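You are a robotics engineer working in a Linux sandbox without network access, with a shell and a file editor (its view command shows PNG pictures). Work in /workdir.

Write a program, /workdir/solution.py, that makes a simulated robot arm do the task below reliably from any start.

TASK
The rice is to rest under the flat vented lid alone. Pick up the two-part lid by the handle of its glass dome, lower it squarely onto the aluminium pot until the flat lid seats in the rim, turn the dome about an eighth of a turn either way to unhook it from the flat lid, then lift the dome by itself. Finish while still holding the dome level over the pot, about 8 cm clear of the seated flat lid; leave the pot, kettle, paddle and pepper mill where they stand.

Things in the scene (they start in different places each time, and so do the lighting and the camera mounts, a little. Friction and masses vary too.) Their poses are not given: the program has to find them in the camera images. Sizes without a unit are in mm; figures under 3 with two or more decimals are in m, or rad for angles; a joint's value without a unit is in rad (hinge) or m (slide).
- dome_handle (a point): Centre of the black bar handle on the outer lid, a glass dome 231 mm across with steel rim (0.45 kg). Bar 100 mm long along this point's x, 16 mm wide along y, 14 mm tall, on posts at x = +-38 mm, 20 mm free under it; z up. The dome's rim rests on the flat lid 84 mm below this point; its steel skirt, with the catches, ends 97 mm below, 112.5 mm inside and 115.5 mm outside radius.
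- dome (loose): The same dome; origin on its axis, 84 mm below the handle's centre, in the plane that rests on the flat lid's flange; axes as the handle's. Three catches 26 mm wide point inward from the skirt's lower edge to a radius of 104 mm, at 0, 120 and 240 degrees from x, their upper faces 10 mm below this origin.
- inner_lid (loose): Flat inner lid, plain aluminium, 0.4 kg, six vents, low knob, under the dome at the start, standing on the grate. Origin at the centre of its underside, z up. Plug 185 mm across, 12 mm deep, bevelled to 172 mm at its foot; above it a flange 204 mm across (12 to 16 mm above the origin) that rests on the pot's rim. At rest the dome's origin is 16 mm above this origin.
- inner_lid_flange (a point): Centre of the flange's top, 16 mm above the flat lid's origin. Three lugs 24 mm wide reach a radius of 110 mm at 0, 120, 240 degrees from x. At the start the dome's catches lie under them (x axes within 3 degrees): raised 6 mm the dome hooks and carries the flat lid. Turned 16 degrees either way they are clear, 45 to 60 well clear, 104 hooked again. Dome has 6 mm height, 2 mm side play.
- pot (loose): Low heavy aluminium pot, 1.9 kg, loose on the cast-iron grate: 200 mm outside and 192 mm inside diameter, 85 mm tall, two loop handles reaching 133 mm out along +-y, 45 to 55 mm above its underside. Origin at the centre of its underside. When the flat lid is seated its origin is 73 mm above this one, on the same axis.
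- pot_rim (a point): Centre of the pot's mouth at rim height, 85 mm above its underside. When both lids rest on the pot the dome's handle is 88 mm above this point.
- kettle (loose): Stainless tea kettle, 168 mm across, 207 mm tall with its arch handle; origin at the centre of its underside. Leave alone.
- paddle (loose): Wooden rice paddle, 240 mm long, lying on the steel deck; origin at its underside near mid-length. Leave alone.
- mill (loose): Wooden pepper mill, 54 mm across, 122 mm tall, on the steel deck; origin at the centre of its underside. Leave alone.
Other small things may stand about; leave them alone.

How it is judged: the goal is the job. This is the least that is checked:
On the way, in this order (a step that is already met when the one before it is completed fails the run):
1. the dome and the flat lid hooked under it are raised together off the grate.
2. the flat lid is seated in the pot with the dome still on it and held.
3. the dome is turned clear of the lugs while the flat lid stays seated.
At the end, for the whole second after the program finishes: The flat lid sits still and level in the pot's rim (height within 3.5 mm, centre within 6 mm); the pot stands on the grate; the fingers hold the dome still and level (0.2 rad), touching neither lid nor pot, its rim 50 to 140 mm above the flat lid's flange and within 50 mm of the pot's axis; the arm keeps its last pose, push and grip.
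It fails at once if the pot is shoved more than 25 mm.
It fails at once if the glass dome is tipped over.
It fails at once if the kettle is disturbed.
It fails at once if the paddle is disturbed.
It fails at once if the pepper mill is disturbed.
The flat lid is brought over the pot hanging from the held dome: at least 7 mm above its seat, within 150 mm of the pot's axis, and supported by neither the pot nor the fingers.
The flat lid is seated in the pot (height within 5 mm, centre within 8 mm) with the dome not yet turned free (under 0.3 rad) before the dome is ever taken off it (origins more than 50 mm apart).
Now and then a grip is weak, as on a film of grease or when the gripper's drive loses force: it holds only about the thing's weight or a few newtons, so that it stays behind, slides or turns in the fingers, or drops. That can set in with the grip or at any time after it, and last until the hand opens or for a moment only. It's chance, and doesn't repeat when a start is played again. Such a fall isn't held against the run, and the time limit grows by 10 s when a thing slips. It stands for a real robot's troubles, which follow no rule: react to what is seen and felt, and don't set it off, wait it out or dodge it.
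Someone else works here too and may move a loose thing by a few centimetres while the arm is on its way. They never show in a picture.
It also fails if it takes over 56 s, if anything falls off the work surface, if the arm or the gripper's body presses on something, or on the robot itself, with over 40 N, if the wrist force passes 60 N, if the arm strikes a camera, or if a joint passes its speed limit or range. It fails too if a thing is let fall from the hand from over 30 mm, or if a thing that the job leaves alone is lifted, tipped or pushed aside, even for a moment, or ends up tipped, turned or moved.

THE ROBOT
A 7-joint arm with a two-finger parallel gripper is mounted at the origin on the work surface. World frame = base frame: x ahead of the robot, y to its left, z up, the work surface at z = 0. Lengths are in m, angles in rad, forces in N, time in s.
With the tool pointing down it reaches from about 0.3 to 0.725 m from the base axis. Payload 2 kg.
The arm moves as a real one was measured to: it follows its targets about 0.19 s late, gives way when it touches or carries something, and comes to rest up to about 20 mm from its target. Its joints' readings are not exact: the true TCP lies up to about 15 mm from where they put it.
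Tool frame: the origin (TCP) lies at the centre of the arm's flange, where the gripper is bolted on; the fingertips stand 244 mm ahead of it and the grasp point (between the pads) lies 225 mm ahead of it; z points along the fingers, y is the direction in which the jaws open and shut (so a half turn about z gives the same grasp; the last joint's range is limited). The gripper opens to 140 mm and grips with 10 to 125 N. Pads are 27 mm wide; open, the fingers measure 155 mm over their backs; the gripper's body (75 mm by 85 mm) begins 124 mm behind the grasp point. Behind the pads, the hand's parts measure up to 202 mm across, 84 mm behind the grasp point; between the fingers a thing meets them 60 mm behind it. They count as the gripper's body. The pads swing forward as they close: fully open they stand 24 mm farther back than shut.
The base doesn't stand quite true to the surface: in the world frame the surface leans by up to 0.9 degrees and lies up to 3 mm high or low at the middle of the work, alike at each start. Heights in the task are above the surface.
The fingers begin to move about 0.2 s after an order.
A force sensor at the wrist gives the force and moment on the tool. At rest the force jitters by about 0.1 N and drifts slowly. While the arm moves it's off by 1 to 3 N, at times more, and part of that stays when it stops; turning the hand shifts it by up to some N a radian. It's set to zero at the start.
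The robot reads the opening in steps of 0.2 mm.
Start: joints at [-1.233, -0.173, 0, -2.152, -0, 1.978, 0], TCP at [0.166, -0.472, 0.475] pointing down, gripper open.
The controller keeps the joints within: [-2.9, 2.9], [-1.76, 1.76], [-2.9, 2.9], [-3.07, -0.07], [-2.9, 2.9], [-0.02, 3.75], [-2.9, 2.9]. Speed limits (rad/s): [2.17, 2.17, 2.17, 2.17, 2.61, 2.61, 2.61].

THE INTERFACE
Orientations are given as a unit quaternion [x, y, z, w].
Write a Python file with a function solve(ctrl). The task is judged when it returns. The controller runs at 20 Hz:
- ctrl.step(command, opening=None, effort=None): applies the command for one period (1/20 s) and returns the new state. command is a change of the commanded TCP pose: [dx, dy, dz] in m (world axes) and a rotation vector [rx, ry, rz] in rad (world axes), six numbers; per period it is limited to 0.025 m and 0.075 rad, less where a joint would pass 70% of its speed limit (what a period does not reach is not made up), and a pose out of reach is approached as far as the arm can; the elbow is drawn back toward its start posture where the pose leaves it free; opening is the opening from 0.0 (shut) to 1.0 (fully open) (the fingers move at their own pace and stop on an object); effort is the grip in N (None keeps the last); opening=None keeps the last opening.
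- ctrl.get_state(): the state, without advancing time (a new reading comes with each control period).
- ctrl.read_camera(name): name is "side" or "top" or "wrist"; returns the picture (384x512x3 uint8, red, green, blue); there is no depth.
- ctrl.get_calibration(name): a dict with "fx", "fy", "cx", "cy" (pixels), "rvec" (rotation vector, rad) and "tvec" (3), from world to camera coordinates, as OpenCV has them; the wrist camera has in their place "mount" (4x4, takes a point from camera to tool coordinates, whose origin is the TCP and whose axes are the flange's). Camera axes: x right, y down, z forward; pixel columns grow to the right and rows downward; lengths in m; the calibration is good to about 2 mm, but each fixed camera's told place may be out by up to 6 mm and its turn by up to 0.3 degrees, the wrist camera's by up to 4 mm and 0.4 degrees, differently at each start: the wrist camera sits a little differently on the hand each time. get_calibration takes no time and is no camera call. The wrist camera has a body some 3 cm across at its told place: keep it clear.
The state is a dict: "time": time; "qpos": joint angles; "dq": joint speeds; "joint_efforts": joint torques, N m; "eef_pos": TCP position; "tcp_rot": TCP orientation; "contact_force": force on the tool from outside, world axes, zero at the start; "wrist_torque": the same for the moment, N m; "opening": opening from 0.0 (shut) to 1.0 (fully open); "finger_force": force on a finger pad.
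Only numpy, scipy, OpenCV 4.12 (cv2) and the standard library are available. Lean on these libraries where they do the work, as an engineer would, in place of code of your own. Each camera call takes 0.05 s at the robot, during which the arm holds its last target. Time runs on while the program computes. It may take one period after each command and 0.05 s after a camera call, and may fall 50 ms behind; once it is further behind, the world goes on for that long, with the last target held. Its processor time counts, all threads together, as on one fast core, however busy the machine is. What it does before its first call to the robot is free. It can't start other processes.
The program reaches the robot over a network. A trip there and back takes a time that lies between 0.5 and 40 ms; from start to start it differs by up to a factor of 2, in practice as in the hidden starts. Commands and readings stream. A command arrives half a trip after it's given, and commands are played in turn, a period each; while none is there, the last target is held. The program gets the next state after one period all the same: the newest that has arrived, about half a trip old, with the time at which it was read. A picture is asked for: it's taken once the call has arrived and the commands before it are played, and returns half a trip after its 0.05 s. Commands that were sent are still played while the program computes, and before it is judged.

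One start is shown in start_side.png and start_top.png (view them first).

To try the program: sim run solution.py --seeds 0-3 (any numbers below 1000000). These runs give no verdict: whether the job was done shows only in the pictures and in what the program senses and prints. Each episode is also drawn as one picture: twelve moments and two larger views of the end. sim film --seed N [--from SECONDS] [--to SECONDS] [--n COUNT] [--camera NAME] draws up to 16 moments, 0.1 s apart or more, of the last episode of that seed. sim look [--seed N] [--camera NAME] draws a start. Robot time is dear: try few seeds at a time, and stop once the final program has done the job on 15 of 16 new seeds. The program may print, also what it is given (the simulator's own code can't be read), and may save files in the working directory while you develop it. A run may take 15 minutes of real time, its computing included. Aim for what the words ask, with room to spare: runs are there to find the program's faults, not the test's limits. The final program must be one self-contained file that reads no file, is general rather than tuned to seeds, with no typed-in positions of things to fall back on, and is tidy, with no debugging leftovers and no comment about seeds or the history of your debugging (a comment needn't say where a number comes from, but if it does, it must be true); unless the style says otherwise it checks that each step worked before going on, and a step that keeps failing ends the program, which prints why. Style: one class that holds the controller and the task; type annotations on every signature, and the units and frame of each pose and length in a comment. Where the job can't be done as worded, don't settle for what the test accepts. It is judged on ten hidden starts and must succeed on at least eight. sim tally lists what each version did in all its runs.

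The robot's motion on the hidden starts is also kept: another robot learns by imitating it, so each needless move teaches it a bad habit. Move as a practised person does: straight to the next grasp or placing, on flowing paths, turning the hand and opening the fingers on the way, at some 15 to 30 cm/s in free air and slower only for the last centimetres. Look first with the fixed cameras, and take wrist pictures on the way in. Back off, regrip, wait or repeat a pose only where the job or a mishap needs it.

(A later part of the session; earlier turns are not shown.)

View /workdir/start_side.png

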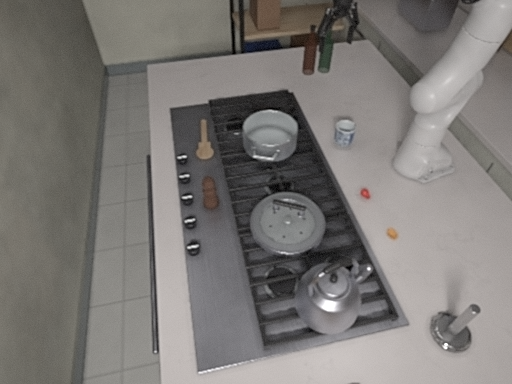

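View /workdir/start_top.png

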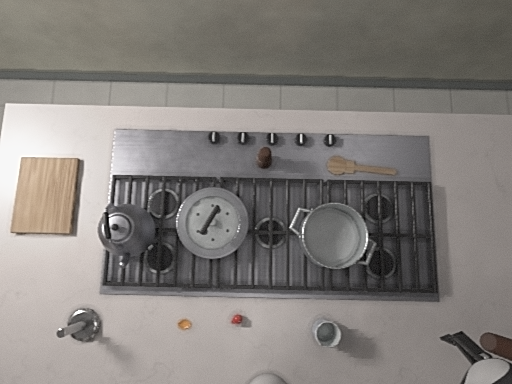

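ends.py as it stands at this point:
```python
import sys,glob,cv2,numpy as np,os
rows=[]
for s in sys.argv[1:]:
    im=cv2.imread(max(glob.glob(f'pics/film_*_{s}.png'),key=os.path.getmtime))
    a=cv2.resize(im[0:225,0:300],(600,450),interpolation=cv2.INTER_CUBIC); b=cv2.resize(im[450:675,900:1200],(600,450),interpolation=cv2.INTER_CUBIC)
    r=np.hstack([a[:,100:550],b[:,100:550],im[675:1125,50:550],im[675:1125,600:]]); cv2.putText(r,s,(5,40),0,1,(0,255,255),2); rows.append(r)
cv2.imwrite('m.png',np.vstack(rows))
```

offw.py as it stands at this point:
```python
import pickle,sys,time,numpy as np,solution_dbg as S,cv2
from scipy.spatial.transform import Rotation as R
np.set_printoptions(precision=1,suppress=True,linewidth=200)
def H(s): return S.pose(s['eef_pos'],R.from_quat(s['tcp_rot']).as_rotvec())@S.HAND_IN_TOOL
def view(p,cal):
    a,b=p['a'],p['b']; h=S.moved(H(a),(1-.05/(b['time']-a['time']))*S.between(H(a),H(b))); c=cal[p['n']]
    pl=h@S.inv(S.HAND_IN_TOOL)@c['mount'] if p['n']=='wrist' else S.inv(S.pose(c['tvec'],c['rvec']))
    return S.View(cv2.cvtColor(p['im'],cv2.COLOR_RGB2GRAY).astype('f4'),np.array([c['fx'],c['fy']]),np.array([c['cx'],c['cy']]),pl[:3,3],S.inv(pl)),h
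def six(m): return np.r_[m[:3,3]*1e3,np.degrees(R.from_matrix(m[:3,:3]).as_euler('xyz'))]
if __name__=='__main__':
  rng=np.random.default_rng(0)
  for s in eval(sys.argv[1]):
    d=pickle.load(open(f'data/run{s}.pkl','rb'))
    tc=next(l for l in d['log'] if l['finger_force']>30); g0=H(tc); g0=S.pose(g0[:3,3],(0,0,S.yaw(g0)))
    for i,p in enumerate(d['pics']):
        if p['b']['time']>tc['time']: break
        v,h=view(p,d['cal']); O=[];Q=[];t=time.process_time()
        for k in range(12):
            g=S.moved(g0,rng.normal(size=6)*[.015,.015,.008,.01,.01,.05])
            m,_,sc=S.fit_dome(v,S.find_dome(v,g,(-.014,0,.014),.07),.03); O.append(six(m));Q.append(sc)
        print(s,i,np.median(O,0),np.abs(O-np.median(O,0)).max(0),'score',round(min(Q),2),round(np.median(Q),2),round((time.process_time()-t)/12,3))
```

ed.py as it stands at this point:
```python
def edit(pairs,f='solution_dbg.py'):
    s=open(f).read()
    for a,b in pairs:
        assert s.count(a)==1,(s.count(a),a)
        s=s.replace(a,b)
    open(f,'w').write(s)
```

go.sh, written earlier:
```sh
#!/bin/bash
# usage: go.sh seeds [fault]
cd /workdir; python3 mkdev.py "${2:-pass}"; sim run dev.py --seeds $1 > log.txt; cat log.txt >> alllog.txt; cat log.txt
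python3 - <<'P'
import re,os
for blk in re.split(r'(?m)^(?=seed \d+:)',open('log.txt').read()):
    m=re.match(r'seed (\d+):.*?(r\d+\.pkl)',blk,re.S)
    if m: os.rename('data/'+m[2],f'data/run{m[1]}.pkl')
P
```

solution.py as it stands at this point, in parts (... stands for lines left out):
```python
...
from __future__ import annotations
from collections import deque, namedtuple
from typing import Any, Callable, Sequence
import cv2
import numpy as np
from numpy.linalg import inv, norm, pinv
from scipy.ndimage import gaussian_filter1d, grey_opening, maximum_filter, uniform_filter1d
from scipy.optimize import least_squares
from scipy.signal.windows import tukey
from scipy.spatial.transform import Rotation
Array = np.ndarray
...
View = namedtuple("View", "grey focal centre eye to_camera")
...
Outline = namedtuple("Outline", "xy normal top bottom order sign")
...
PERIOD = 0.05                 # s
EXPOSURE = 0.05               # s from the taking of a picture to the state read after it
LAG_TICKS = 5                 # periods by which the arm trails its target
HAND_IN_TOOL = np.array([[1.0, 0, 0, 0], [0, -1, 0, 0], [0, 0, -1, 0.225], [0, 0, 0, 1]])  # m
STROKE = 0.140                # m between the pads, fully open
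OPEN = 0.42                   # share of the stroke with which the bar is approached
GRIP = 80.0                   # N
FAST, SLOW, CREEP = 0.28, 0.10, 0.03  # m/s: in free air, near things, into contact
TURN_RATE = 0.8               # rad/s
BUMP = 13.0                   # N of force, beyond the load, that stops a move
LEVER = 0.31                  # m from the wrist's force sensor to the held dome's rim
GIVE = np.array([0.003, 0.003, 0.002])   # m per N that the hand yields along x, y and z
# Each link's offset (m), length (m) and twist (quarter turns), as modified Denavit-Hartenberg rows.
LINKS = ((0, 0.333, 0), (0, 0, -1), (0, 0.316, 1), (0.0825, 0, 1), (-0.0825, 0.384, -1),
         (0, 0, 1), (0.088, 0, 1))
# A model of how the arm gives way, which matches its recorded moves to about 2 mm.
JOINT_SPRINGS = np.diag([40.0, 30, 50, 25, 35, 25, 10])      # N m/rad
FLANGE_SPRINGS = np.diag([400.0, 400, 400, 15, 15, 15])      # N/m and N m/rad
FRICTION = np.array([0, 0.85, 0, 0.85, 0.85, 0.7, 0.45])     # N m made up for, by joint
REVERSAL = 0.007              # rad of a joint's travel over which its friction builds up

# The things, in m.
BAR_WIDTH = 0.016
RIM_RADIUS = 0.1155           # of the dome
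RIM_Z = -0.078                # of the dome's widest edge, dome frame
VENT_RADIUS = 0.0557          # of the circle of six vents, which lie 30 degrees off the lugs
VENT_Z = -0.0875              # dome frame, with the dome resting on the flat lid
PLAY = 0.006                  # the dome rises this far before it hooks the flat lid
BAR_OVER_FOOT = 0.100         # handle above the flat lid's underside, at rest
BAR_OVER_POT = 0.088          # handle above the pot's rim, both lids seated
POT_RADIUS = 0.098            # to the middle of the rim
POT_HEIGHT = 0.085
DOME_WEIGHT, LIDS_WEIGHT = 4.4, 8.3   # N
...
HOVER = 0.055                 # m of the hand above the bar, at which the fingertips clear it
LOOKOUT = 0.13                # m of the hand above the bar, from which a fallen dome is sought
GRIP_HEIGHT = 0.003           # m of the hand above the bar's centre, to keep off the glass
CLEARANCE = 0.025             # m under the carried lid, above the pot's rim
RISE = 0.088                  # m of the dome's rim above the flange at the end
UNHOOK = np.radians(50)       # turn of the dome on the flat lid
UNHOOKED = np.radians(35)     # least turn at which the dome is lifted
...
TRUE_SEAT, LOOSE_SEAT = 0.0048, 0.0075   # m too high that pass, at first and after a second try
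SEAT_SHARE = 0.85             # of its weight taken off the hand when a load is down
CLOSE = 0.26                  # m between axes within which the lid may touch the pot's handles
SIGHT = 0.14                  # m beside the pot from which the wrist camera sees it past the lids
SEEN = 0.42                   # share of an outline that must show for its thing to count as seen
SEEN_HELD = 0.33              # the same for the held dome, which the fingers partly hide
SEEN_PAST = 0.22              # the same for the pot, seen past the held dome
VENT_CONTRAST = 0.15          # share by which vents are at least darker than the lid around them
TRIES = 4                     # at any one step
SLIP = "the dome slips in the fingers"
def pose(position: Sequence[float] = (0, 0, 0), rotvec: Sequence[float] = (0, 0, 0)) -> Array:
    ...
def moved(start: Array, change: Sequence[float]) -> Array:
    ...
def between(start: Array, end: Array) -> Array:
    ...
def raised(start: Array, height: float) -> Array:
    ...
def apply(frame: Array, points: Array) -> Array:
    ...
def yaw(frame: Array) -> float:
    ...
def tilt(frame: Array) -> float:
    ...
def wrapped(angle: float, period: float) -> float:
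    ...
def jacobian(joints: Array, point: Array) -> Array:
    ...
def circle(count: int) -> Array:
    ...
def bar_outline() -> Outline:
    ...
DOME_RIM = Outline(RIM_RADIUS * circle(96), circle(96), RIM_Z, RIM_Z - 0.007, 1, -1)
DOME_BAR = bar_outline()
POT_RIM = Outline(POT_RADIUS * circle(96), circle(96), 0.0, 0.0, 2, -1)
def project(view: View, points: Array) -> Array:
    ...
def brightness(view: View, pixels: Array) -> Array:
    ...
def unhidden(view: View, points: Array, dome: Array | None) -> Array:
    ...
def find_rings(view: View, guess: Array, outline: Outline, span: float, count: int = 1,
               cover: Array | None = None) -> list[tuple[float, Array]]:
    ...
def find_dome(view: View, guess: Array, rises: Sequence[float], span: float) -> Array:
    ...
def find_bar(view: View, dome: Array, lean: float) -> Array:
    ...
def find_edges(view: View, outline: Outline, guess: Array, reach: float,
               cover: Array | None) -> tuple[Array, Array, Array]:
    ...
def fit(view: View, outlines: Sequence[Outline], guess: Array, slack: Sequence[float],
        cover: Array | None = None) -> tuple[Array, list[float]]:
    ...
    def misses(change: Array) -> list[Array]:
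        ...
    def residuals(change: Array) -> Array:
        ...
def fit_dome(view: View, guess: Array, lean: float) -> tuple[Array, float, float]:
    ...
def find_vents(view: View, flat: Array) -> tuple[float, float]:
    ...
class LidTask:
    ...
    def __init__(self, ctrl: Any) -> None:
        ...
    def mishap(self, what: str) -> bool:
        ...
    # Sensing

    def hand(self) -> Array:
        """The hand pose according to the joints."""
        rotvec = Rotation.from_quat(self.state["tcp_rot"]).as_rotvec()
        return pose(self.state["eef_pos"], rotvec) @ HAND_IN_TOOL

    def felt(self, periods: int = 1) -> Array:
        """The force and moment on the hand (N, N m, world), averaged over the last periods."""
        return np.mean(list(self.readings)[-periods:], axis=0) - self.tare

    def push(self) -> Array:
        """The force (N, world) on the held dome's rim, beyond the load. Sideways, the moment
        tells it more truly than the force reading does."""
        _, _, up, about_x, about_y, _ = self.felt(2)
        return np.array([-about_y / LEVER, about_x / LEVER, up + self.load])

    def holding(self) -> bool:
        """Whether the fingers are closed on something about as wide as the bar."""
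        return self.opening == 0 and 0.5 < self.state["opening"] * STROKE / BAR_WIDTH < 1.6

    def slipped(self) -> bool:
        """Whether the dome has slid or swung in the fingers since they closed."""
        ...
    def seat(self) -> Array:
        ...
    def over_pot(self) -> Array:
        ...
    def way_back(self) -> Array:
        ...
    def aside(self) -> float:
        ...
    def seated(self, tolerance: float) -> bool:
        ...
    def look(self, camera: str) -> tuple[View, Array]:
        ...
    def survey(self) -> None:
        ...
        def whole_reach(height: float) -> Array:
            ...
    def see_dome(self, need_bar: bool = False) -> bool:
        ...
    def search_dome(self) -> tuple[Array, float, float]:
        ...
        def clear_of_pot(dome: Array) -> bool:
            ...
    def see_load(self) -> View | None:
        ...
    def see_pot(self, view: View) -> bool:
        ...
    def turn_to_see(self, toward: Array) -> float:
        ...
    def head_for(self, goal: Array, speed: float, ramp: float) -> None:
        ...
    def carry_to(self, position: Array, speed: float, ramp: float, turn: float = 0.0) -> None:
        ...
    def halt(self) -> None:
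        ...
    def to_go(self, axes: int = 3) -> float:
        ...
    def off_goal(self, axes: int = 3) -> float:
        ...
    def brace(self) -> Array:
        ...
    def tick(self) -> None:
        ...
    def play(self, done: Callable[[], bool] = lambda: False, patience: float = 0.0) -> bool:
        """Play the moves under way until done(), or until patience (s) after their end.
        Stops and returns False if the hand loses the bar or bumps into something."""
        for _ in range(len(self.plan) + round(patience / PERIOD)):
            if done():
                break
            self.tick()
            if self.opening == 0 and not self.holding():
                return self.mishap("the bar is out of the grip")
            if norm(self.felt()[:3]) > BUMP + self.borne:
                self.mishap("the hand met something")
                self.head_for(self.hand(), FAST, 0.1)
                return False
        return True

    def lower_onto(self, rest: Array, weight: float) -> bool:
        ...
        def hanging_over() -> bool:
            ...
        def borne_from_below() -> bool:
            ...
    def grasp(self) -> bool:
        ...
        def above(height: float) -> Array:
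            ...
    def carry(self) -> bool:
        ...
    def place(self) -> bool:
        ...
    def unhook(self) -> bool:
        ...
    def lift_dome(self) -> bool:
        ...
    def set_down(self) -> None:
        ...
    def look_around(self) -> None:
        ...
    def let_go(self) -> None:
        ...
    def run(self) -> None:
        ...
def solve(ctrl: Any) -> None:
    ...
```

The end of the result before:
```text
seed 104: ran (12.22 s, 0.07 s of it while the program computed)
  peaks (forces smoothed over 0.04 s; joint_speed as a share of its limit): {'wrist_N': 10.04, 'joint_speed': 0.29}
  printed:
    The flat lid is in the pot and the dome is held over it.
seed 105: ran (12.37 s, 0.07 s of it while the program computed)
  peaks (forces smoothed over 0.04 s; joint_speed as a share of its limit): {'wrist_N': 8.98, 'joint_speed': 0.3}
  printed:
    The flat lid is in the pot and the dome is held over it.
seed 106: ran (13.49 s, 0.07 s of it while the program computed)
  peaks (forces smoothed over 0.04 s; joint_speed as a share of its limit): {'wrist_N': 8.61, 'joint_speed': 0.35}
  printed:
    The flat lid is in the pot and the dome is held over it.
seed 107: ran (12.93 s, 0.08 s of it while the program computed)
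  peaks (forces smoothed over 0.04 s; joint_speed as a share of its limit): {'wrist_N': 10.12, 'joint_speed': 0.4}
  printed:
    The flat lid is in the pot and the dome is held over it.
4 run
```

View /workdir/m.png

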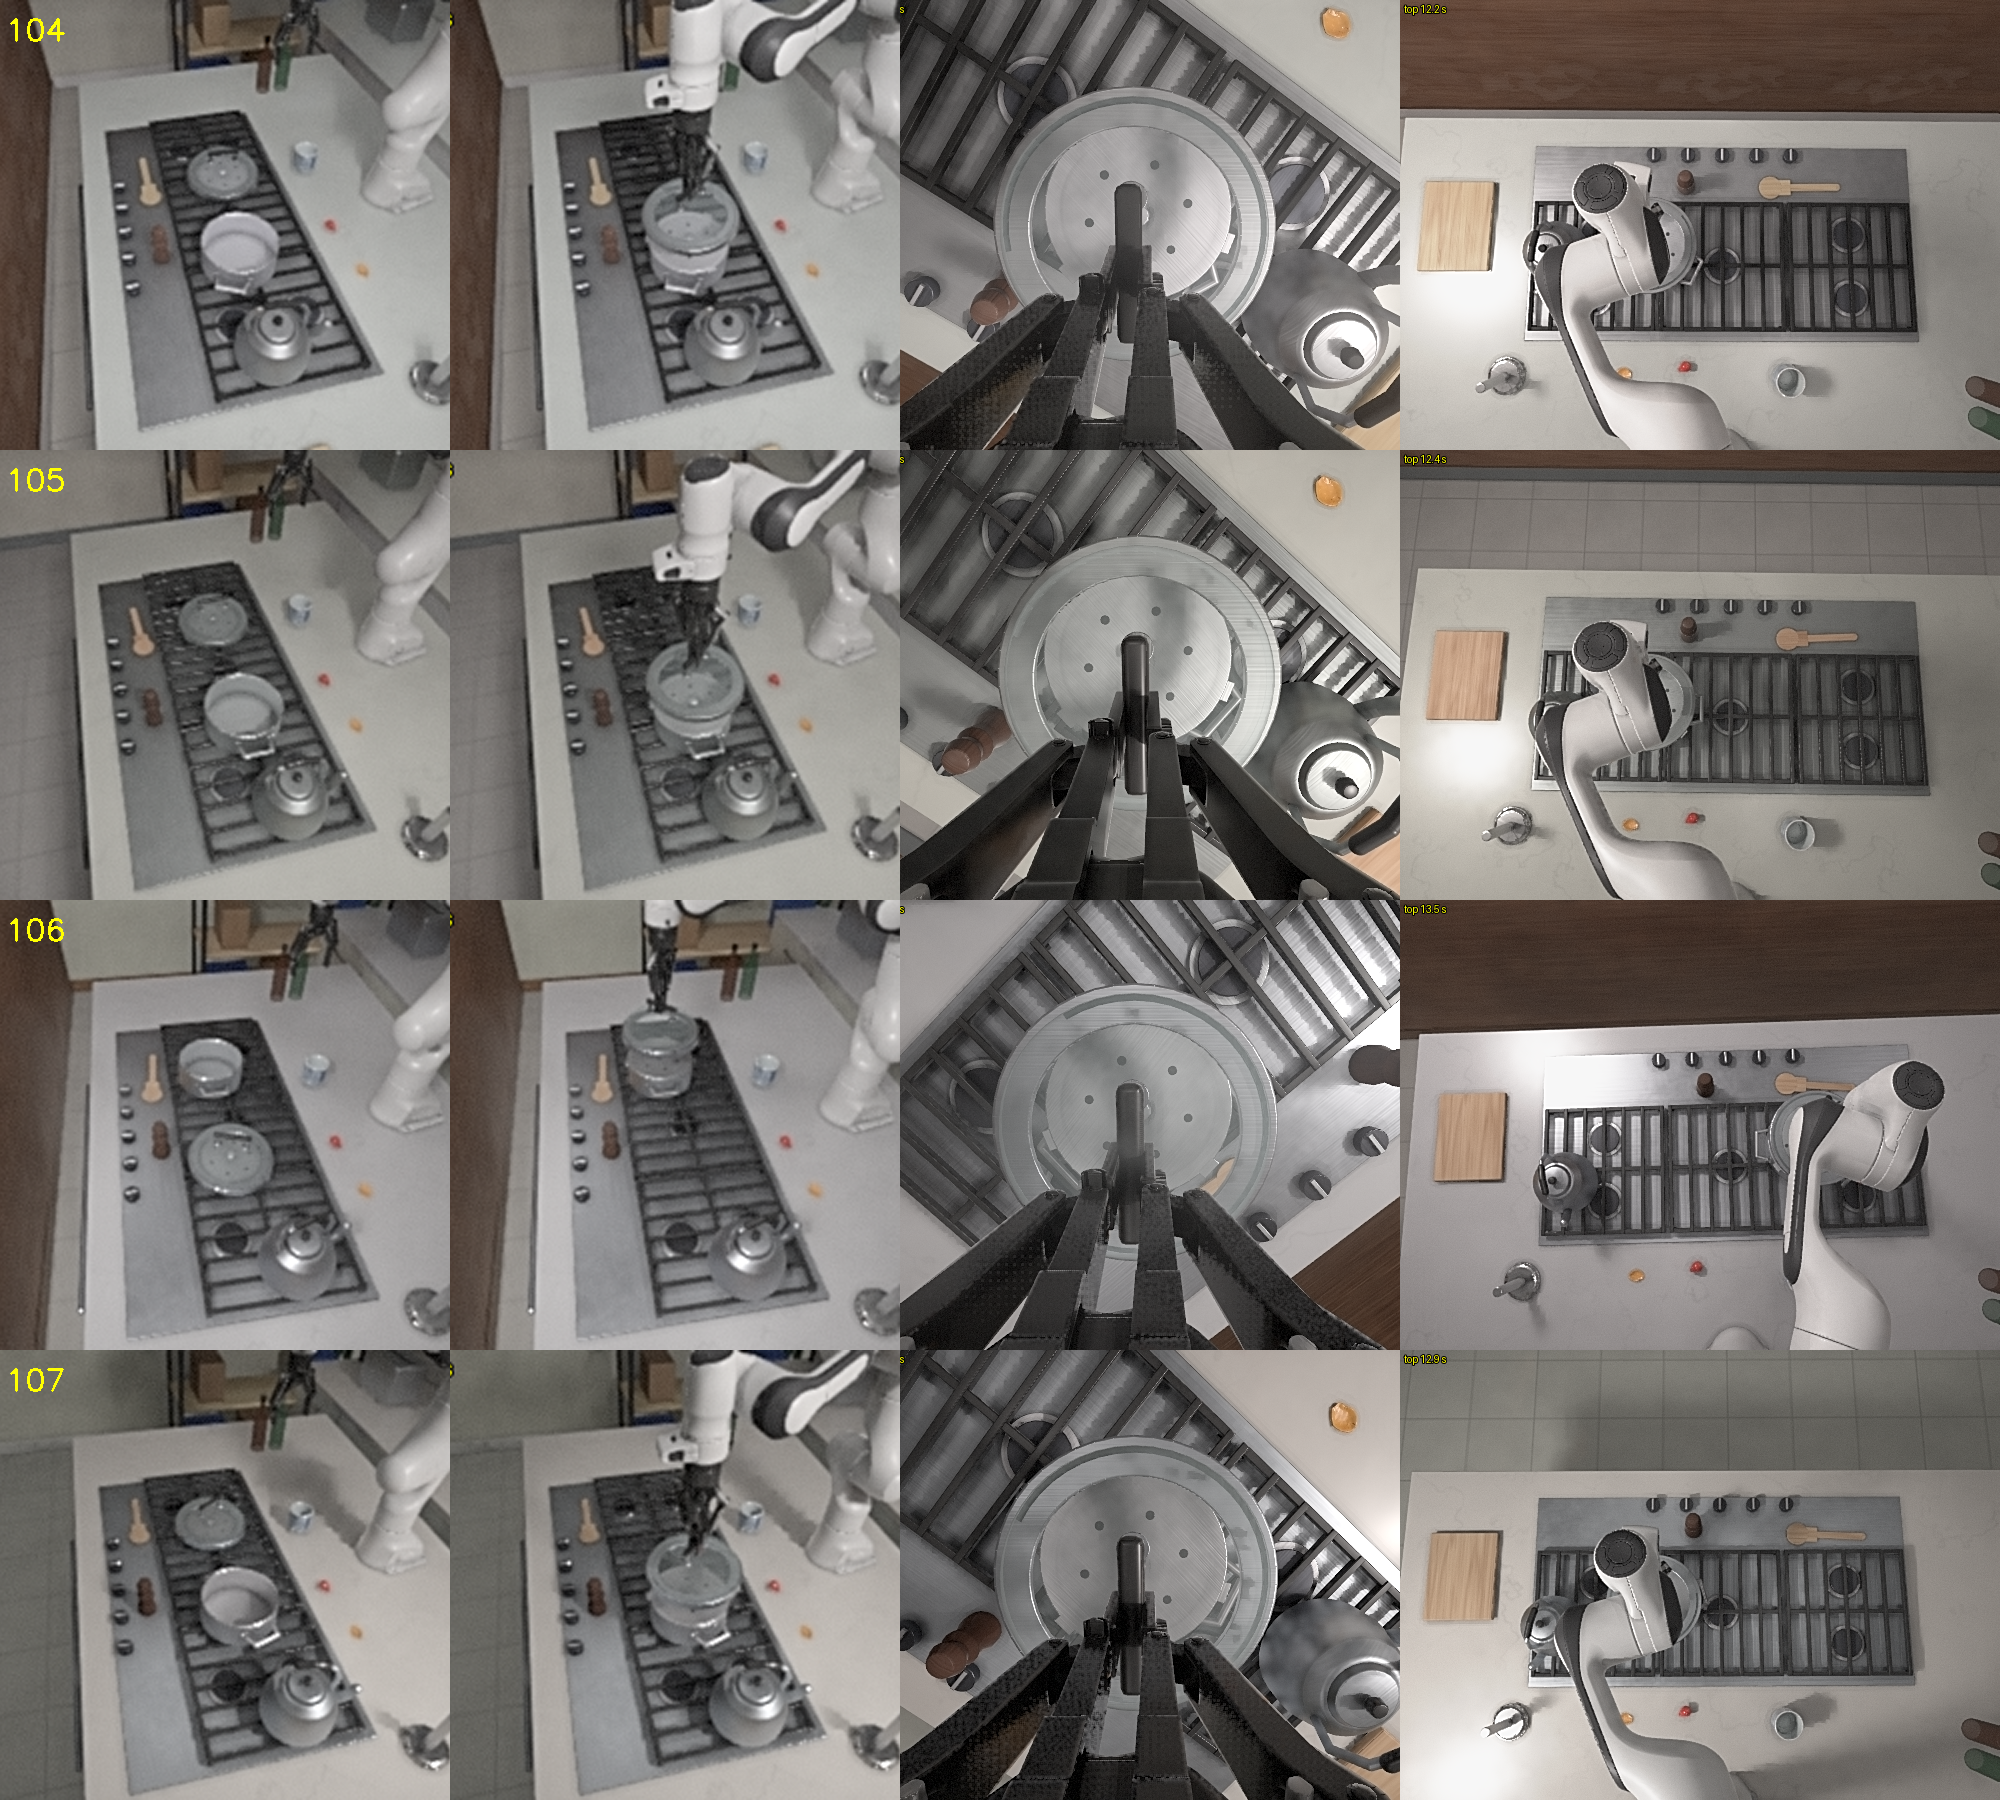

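```bash
cd /workdir && sim run solution.py --seeds 108-111 | grep -v drawn; python3 ends.py 108 109 110 111
```

View /workdir/m.png

```text
seed 108: ran (12.93 s, 0.08 s of it while the program computed)
  peaks (forces smoothed over 0.04 s; joint_speed as a share of its limit): {'wrist_N': 9.56, 'joint_speed': 0.4}
  printed:
    The flat lid is in the pot and the dome is held over it.
seed 109: ran (17.42 s, 0.54 s of it while the program computed)
  peaks (forces smoothed over 0.04 s; joint_speed as a share of its limit): {'wrist_N': 9.49, 'joint_speed': 0.32}
  printed:
    9.0 s: the hand met something.
    The flat lid is in the pot and the dome is held over it.
seed 110: ran (13.39 s, 0.09 s of it while the program computed)
  peaks (forces smoothed over 0.04 s; joint_speed as a share of its limit): {'wrist_N': 9.53, 'joint_speed': 0.32}
  printed:
    The flat lid is in the pot and the dome is held over it.
seed 111: ran (13.08 s, 0.09 s of it while the program computed)
  peaks (forces smoothed over 0.04 s; joint_speed as a share of its limit): {'wrist_N': 10.45, 'joint_speed': 0.33}
  printed:
    The flat lid is in the pot and the dome is held over it.
4 run
```

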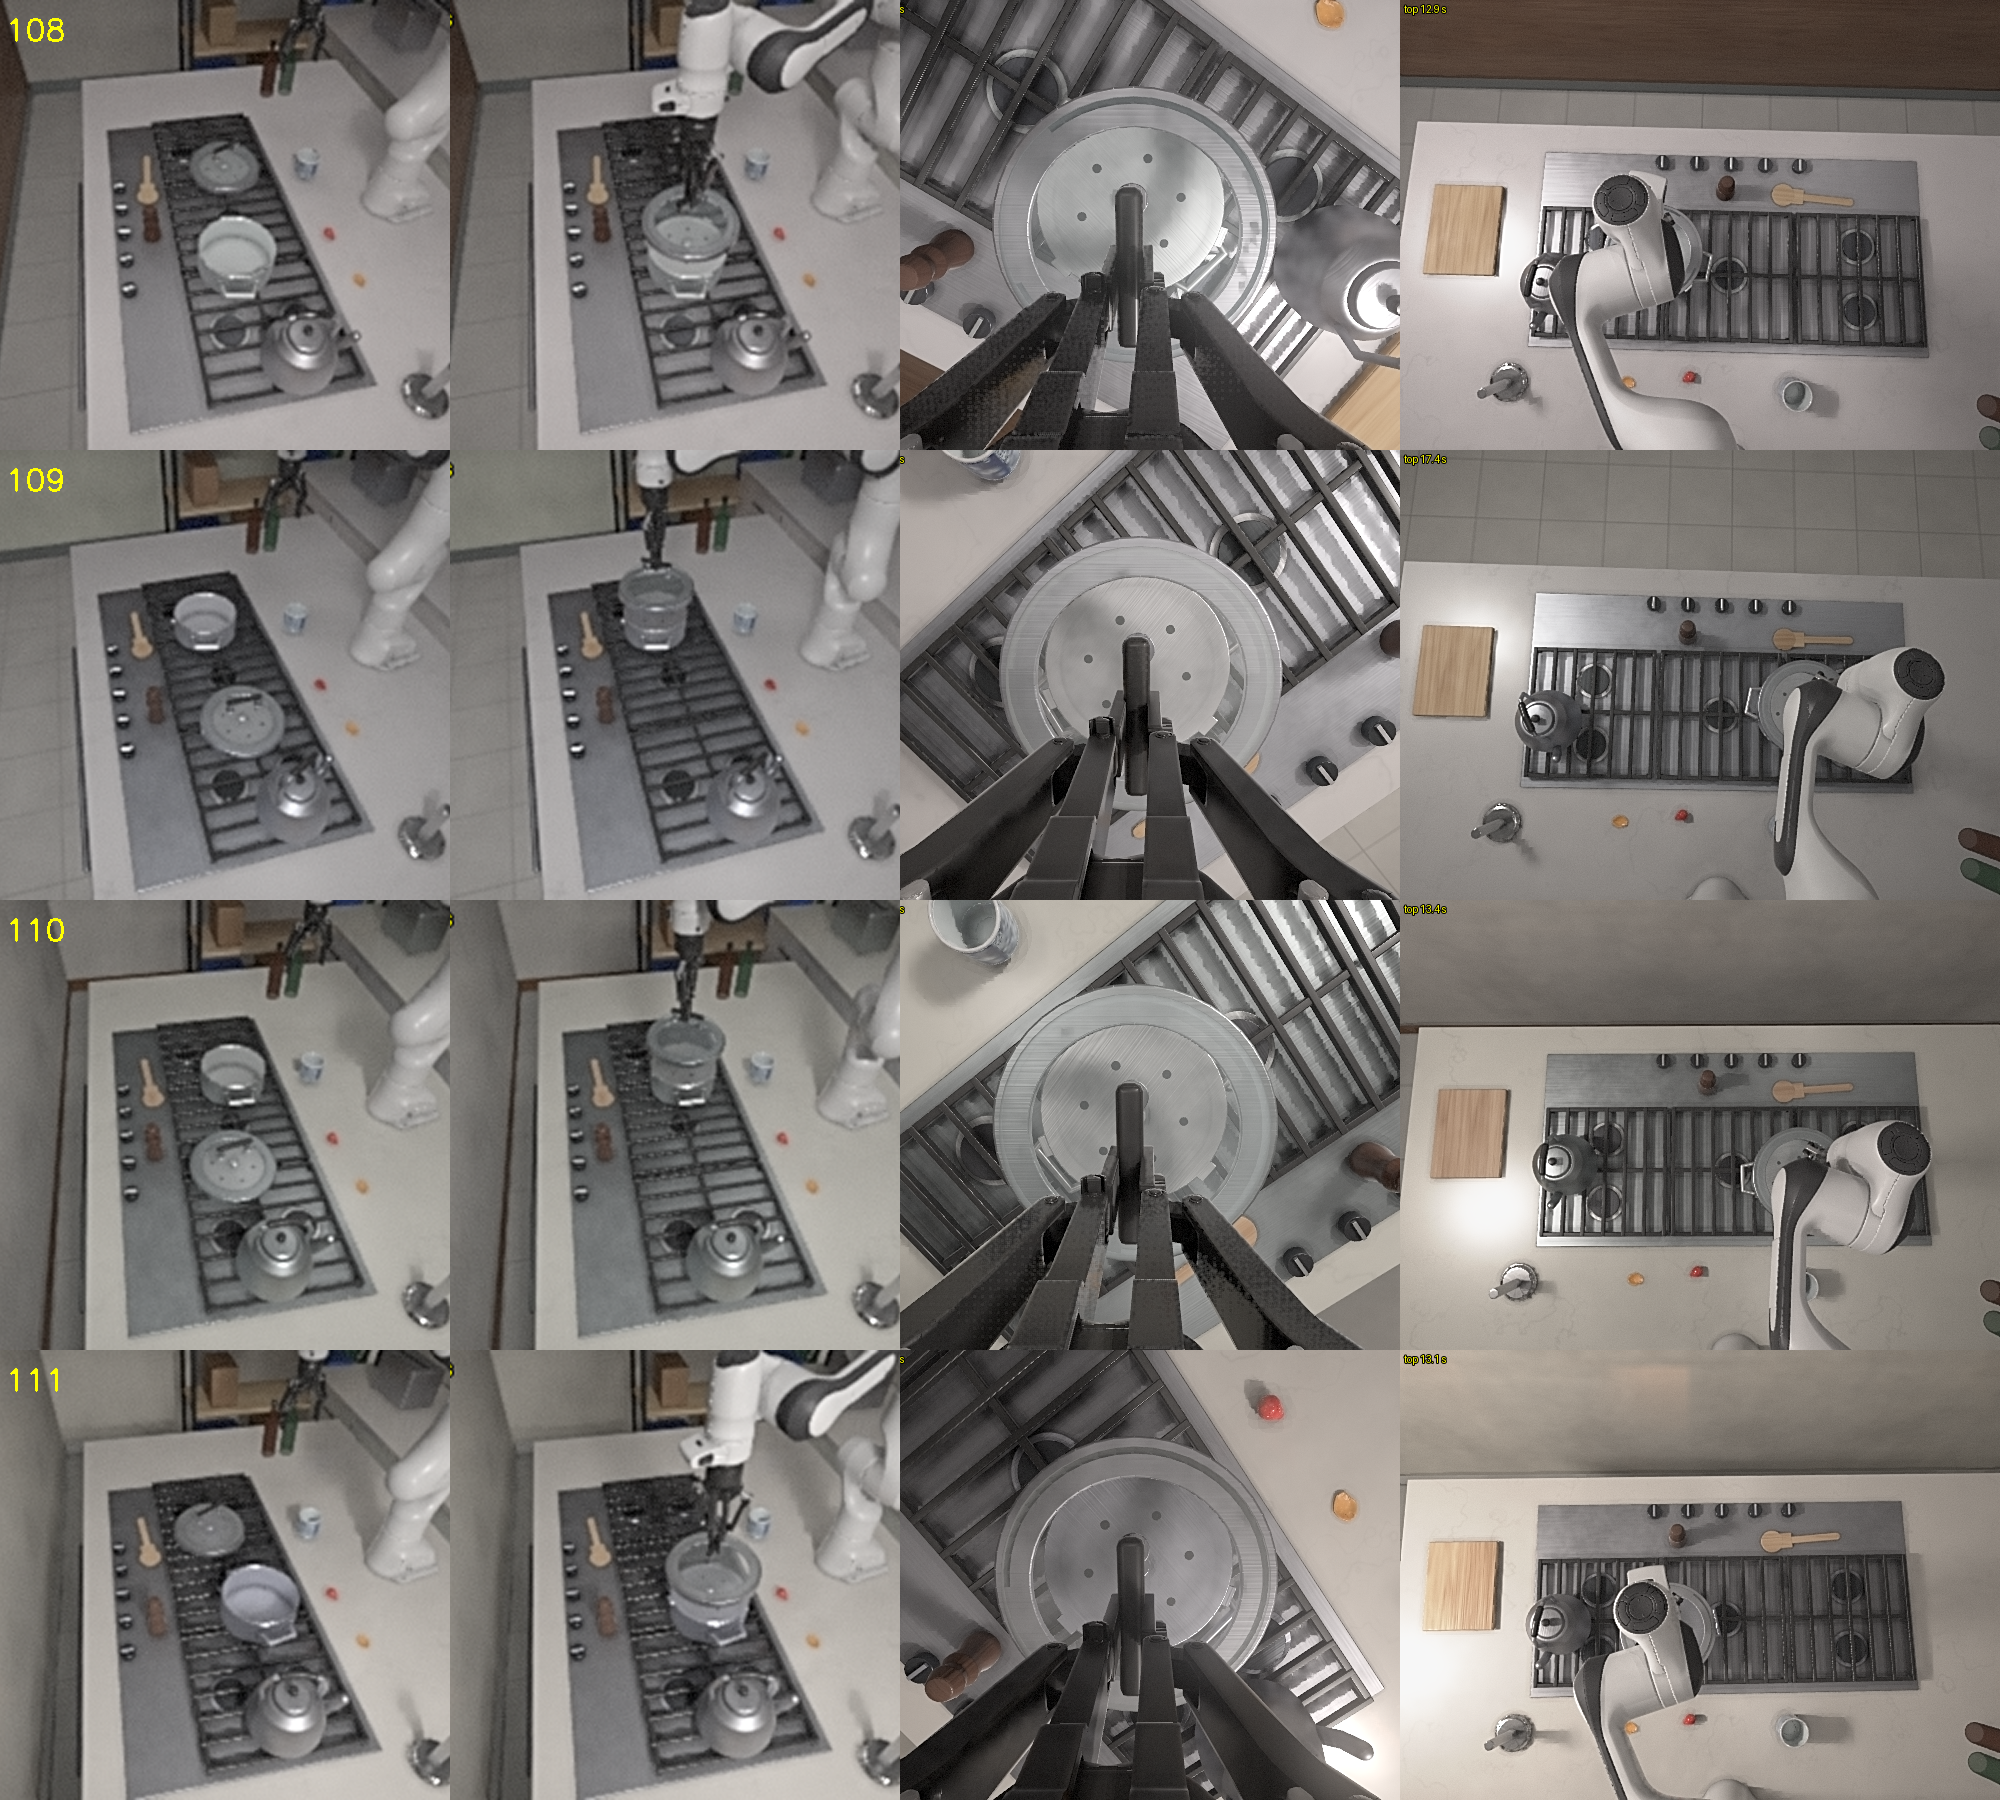

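```bash
cd /workdir && sim film --seed 109 --from 7.6 --to 13.6 --n 16 --camera wrist; ./go.sh 109; python3 - <<'E'
import pickle,numpy as np
from offw import *
np.set_printoptions(precision=2,suppress=True)
d=pickle.load(open('data/run109.pkl','rb'))
for l in d['log']:
    if 8.3<l['time']<9.6: print(round(l['time'],2),six(H(l)).round(1),l['contact_force'],l['wrist_torque'],round(l['opening'],2),round(l['finger_force']))
E
```

```text
picture: /workdir/pics/part_1_109.png
seed 109: ran (13.61 s, 0.07 s of it while the program computed)
  peaks (forces smoothed over 0.04 s; joint_speed as a share of its limit): {'wrist_N': 9.48, 'joint_speed': 0.31}
  printed:
    0.07 survey [514.  190.5 126.7   0.    0.    1. ] 0.99 [ 520.7 -206.7  105.7    0.     0.     0. ] 0.9
    2.87 dome [526.8 192.3 136.4  -0.7  -0.6  -0.6] 0.71 0.84
    3.40 dome [525.3 195.9 137.   -0.6  -0.6  -0.2] 0.79 0.75
    4.13 dome [524.3 197.6 138.   -0.4  -0.5  -0.1] 0.65 0.88
    4.73 closed 12.77 79.34 [-2.9  0.   0.7  0.   0.   0. ]
    5.42 in hand [-2.5  3.8  1.2  0.3 -0.5 -0.1] 0.57 [0.41, -0.01]
    6.99 in hand [-2.6  3.8  0.1  0.5 -0.8 -0.1] 0.64 [0.41, 0.0]
    6.99 pot [ 522.1 -199.3  127.3   -0.    -0.2    0. ] 0.53
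    7.69 hanging [-0.31, -1.07, -7.38, -0.37, -0.04, 0.01] [ 520.7 -200.   249.1   -0.2   -0.4    9.2]
    9.12 in hand [-2.4  3.9  0.5  0.2 -0.5 -0.1] 0.52 [0.4, -0.02]
    9.12 seat [ 524.6 -200.6  211.4   -0.7   -0.1    9.6] [2.51, -1.3, 0.37] [-0.56, 0.37, 0.69, -0.17, 0.35, -0.01]
    9.12 turned 1.09
    10.86 in hand [-2.7  4.   2.1  0.2 -0.7 -0. ] 0.56 [0.35, -0.22]
    10.86 turned -47.21
    12.29 in hand [-2.8  4.3  1.9  0.1 -0.7  0.4] 0.55 [0.07, -0.14]
    12.29 end [ 526.5 -200.1  304.5    0.3   -0.   -41.8] [-0.8, 0.38, -3.85, -0.06, -0.03, 0.0] 0.38 0.09
    The flat lid is in the pot and the dome is held over it.
    r1799226123849268572.pkl
seed 109 drawn, picture: /workdir/pics/film_55_109.png
1 run
8.34 [ 526.1 -203.3  221.2   -0.6    1.     9.7] [ 0.68 -1.32 -8.2 ] [-0.07 -0.15 -0.04] 0.09 79
8.39 [ 526.  -203.3  220.    -0.6    1.     9.7] [ 0.29 -1.02 -7.93] [-0.07 -0.15 -0.02] 0.09 79
8.44 [ 525.8 -203.4  218.8   -0.6    1.     9.7] [ 0.67 -1.29 -7.59] [-0.06 -0.15 -0.02] 0.09 79
8.49 [ 525.7 -203.4  217.7   -0.6    1.     9.7] [ 0.09 -0.54 -7.01] [-0.18 -0.15 -0.02] 0.09 79
8.54 [ 526.  -203.6  217.    -0.7    0.9    9.7] [ 0.25 -0.88 -6.32] [-0.11 -0.16 -0.02] 0.09 79
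8.59 [ 526.4 -203.7  216.5   -0.7    0.8    9.7] [ 0.29 -1.24 -5.69] [-0.17 -0.19 -0.02] 0.09 79
8.64 [ 526.7 -203.9  216.1   -0.8    0.7    9.7] [ 0.31 -1.07 -4.96] [-0.02 -0.09 -0.03] 0.09 79
8.69 [ 527.1 -204.   215.8   -0.8    0.6    9.7] [-0.07 -1.27 -4.68] [-0.09 -0.08 -0.01] 0.09 79
8.74 [ 527.4 -204.2  215.4   -0.8    0.6    9.7] [ 0.09 -1.17 -4.74] [-0.1  -0.09 -0.01] 0.09 79
8.79 [ 527.5 -204.3  214.8   -0.9    0.5    9.7] [ 0.43 -1.18 -4.44] [-0.08 -0.11 -0.02] 0.09 79
8.84 [ 527.4 -204.2  213.8   -0.9    0.5    9.7] [ 0.37 -1.08 -4.5 ] [-0.09 -0.1  -0.03] 0.09 79
8.89 [ 527.1 -204.1  212.3   -0.9    0.5    9.7] [ 0.48 -1.68 -4.31] [-0.07 -0.09 -0.02] 0.09 79
8.94 [ 526.9 -203.9  211.    -0.9    0.5    9.7] [-1.34 -1.25 -2.47] [-0.47  0.33 -0.02] 0.09 79
8.99 [ 527.4 -204.   211.    -0.9    0.4    9.7] [-0.15 -1.19 -0.89] [-0.34  0.27 -0.03] 0.09 80
9.04 [ 527.6 -204.   211.    -0.9    0.4    9.7] [-0.27 -0.68  1.85] [-0.12  0.37 -0.04] 0.09 80
9.18 [ 527.7 -204.1  210.8   -0.9    0.3    9.7] [-0.94 -0.67  5.87] [-0.01  0.63 -0.03] 0.09 80
9.22 [ 527.7 -204.1  210.9   -0.9    0.3    9.7] [-0.87 -0.55  5.87] [-0.01  0.61 -0.04] 0.09 80
9.28 [ 527.7 -204.1  210.9   -0.9    0.3    9.7] [-0.89 -0.35  6.04] [-0.01  0.61 -0.02] 0.09 80
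9.32 [ 527.7 -204.1  210.9   -0.9    0.3    9.7] [-0.72 -0.52  5.25] [-0.01  0.52 -0.03] 0.09 80
9.38 [ 527.7 -204.1  210.9   -0.9    0.3    9.7] [ 0.74 -0.73  1.49] [-0.08  0.03  0.01] 0.09 80
9.43 [ 527.6 -204.1  211.    -0.9    0.4    9.5] [ 1.2  -1.23 -0.85] [-0.32 -0.17  0.05] 0.09 80
9.47 [ 527.1 -204.1  211.1   -0.9    0.4    9. ] [ 1.16 -1.04 -2.  ] [-0.32 -0.18  0.04] 0.09 80
9.53 [ 526.6 -204.2  211.1   -0.8    0.5    8.2] [ 0.73 -0.91 -2.07] [-0.25 -0.23  0.04] 0.09 80
9.57 [ 526.  -204.3  211.2   -0.8    0.5    7.2] [ 0.74 -0.79 -2.45] [-0.22 -0.25  0.04] 0.09 80
```

View /workdir/pics/part_1_109.png

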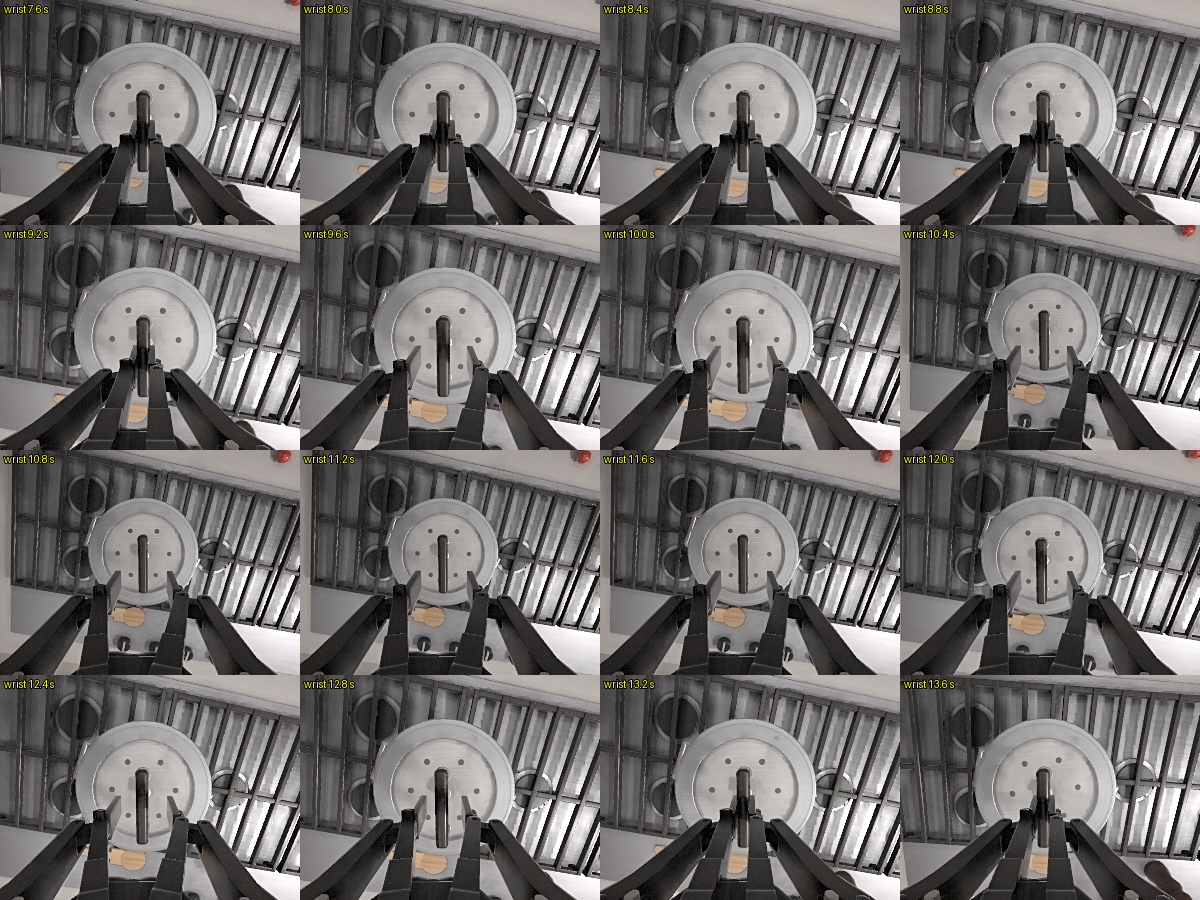

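```bash
cd /workdir && python3 - <<'E'
from ed import edit
edit([('''            if norm(self.felt()[:3]) > BUMP + self.borne:
''','''            if self.bumped():
'''),
('''    def holding(self)''','''    def bumped(self) -> bool:
        """Whether the hand presses on something. One high reading is only a click of the lids."""
        forces = (np.array(self.readings)[-2:] - self.tare)[:, :3]
        return norm(forces, axis=1).min() > BUMP + self.borne

    def holding(self)'''),
('def felt(self, periods: int = 1)','def felt(self, periods: int = 1)'),
('# A model of how the arm gives way, which matches its recorded moves to about 2 mm.','# A model of how the arm gives way.'),
])
E
./go.sh 109 "if s.n==0 and T.opening==0 and T.mode=='hold' and T.load<2 and T.stand is not None: s.n=1; print('INJECT bump'); T.readings[-1]=T.readings[-1]+np.r_[0,0,25,0,0,0]; b=T.bumped; T.bumped=lambda: (setattr(T,'bumped',b),True)[1]"
```

```text
seed 109: ran (17.49 s, 0.57 s of it while the program computed)
  peaks (forces smoothed over 0.04 s; joint_speed as a share of its limit): {'wrist_N': 9.48, 'joint_speed': 0.31}
  printed:
    0.07 survey [514.  190.5 126.7   0.    0.    1. ] 0.99 [ 520.7 -206.7  105.7    0.     0.     0. ] 0.9
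    2.87 dome [526.8 192.3 136.4  -0.7  -0.6  -0.6] 0.71 0.84
    3.40 dome [525.3 195.9 137.   -0.6  -0.6  -0.2] 0.79 0.75
    4.13 dome [524.3 197.6 138.   -0.4  -0.5  -0.1] 0.65 0.88
    4.73 closed 12.77 79.34 [-2.9  0.   0.7  0.   0.   0. ]
    5.42 in hand [-2.5  3.8  1.2  0.3 -0.5 -0.1] 0.57 [0.41, -0.01]
    6.99 in hand [-2.6  3.8  0.1  0.5 -0.8 -0.1] 0.64 [0.41, 0.0]
    6.99 pot [ 522.1 -199.3  127.3   -0.    -0.2    0. ] 0.53
    7.69 hanging [-0.31, -1.07, -7.38, -0.37, -0.04, 0.01] [ 520.7 -200.   249.1   -0.2   -0.4    9.2]
    INJECT bump
    9.0 s: the hand met something.
    9.57 dome [532.9 -87.9 240.2   0.9  -0.8   5.9] 0.27 0.0
    10.81 search [ 523.7 -202.3  211.6   -0.9    0.     9.3] 0.74 0.94
    12.33 dome [ 524.4 -201.2  212.    -0.9    0.1    9.3] 0.58 0.97
    13.03 closed 12.54 80.43 [-0.2  0.  -1.4  0.   0.   0. ]
    13.11 in hand [ 0.7  3.9 -1.6  0.5 -0.3 -0. ] 0.62 [0.41, -0.01]
    13.11 seat [ 525.  -199.6  211.7   -0.8   -0.     9.5] [2.9, -0.32, 0.63] [0.25, -0.77, -0.16, -0.32, -0.03, 0.0]
    13.11 turned -0.25
    14.79 in hand [ 0.2  4.  -0.2  0.1 -0.4 -0.1] 0.54 [0.36, -0.23]
    14.79 turned -46.58
    16.18 in hand [ 0.3  4.1 -0.5  0.1 -0.2  0. ] 0.51 [0.08, -0.14]
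    16.18 end [ 525.6 -196.9  308.8    0.3   -0.1  -40.9] [-0.27, 0.18, -4.13, -0.02, -0.01, -0.0] 0.38 0.12
    The flat lid is in the pot and the dome is held over it.
    r1799226200265268810.pkl
seed 109 drawn, picture: /workdir/pics/film_56_109.png
1 run
```

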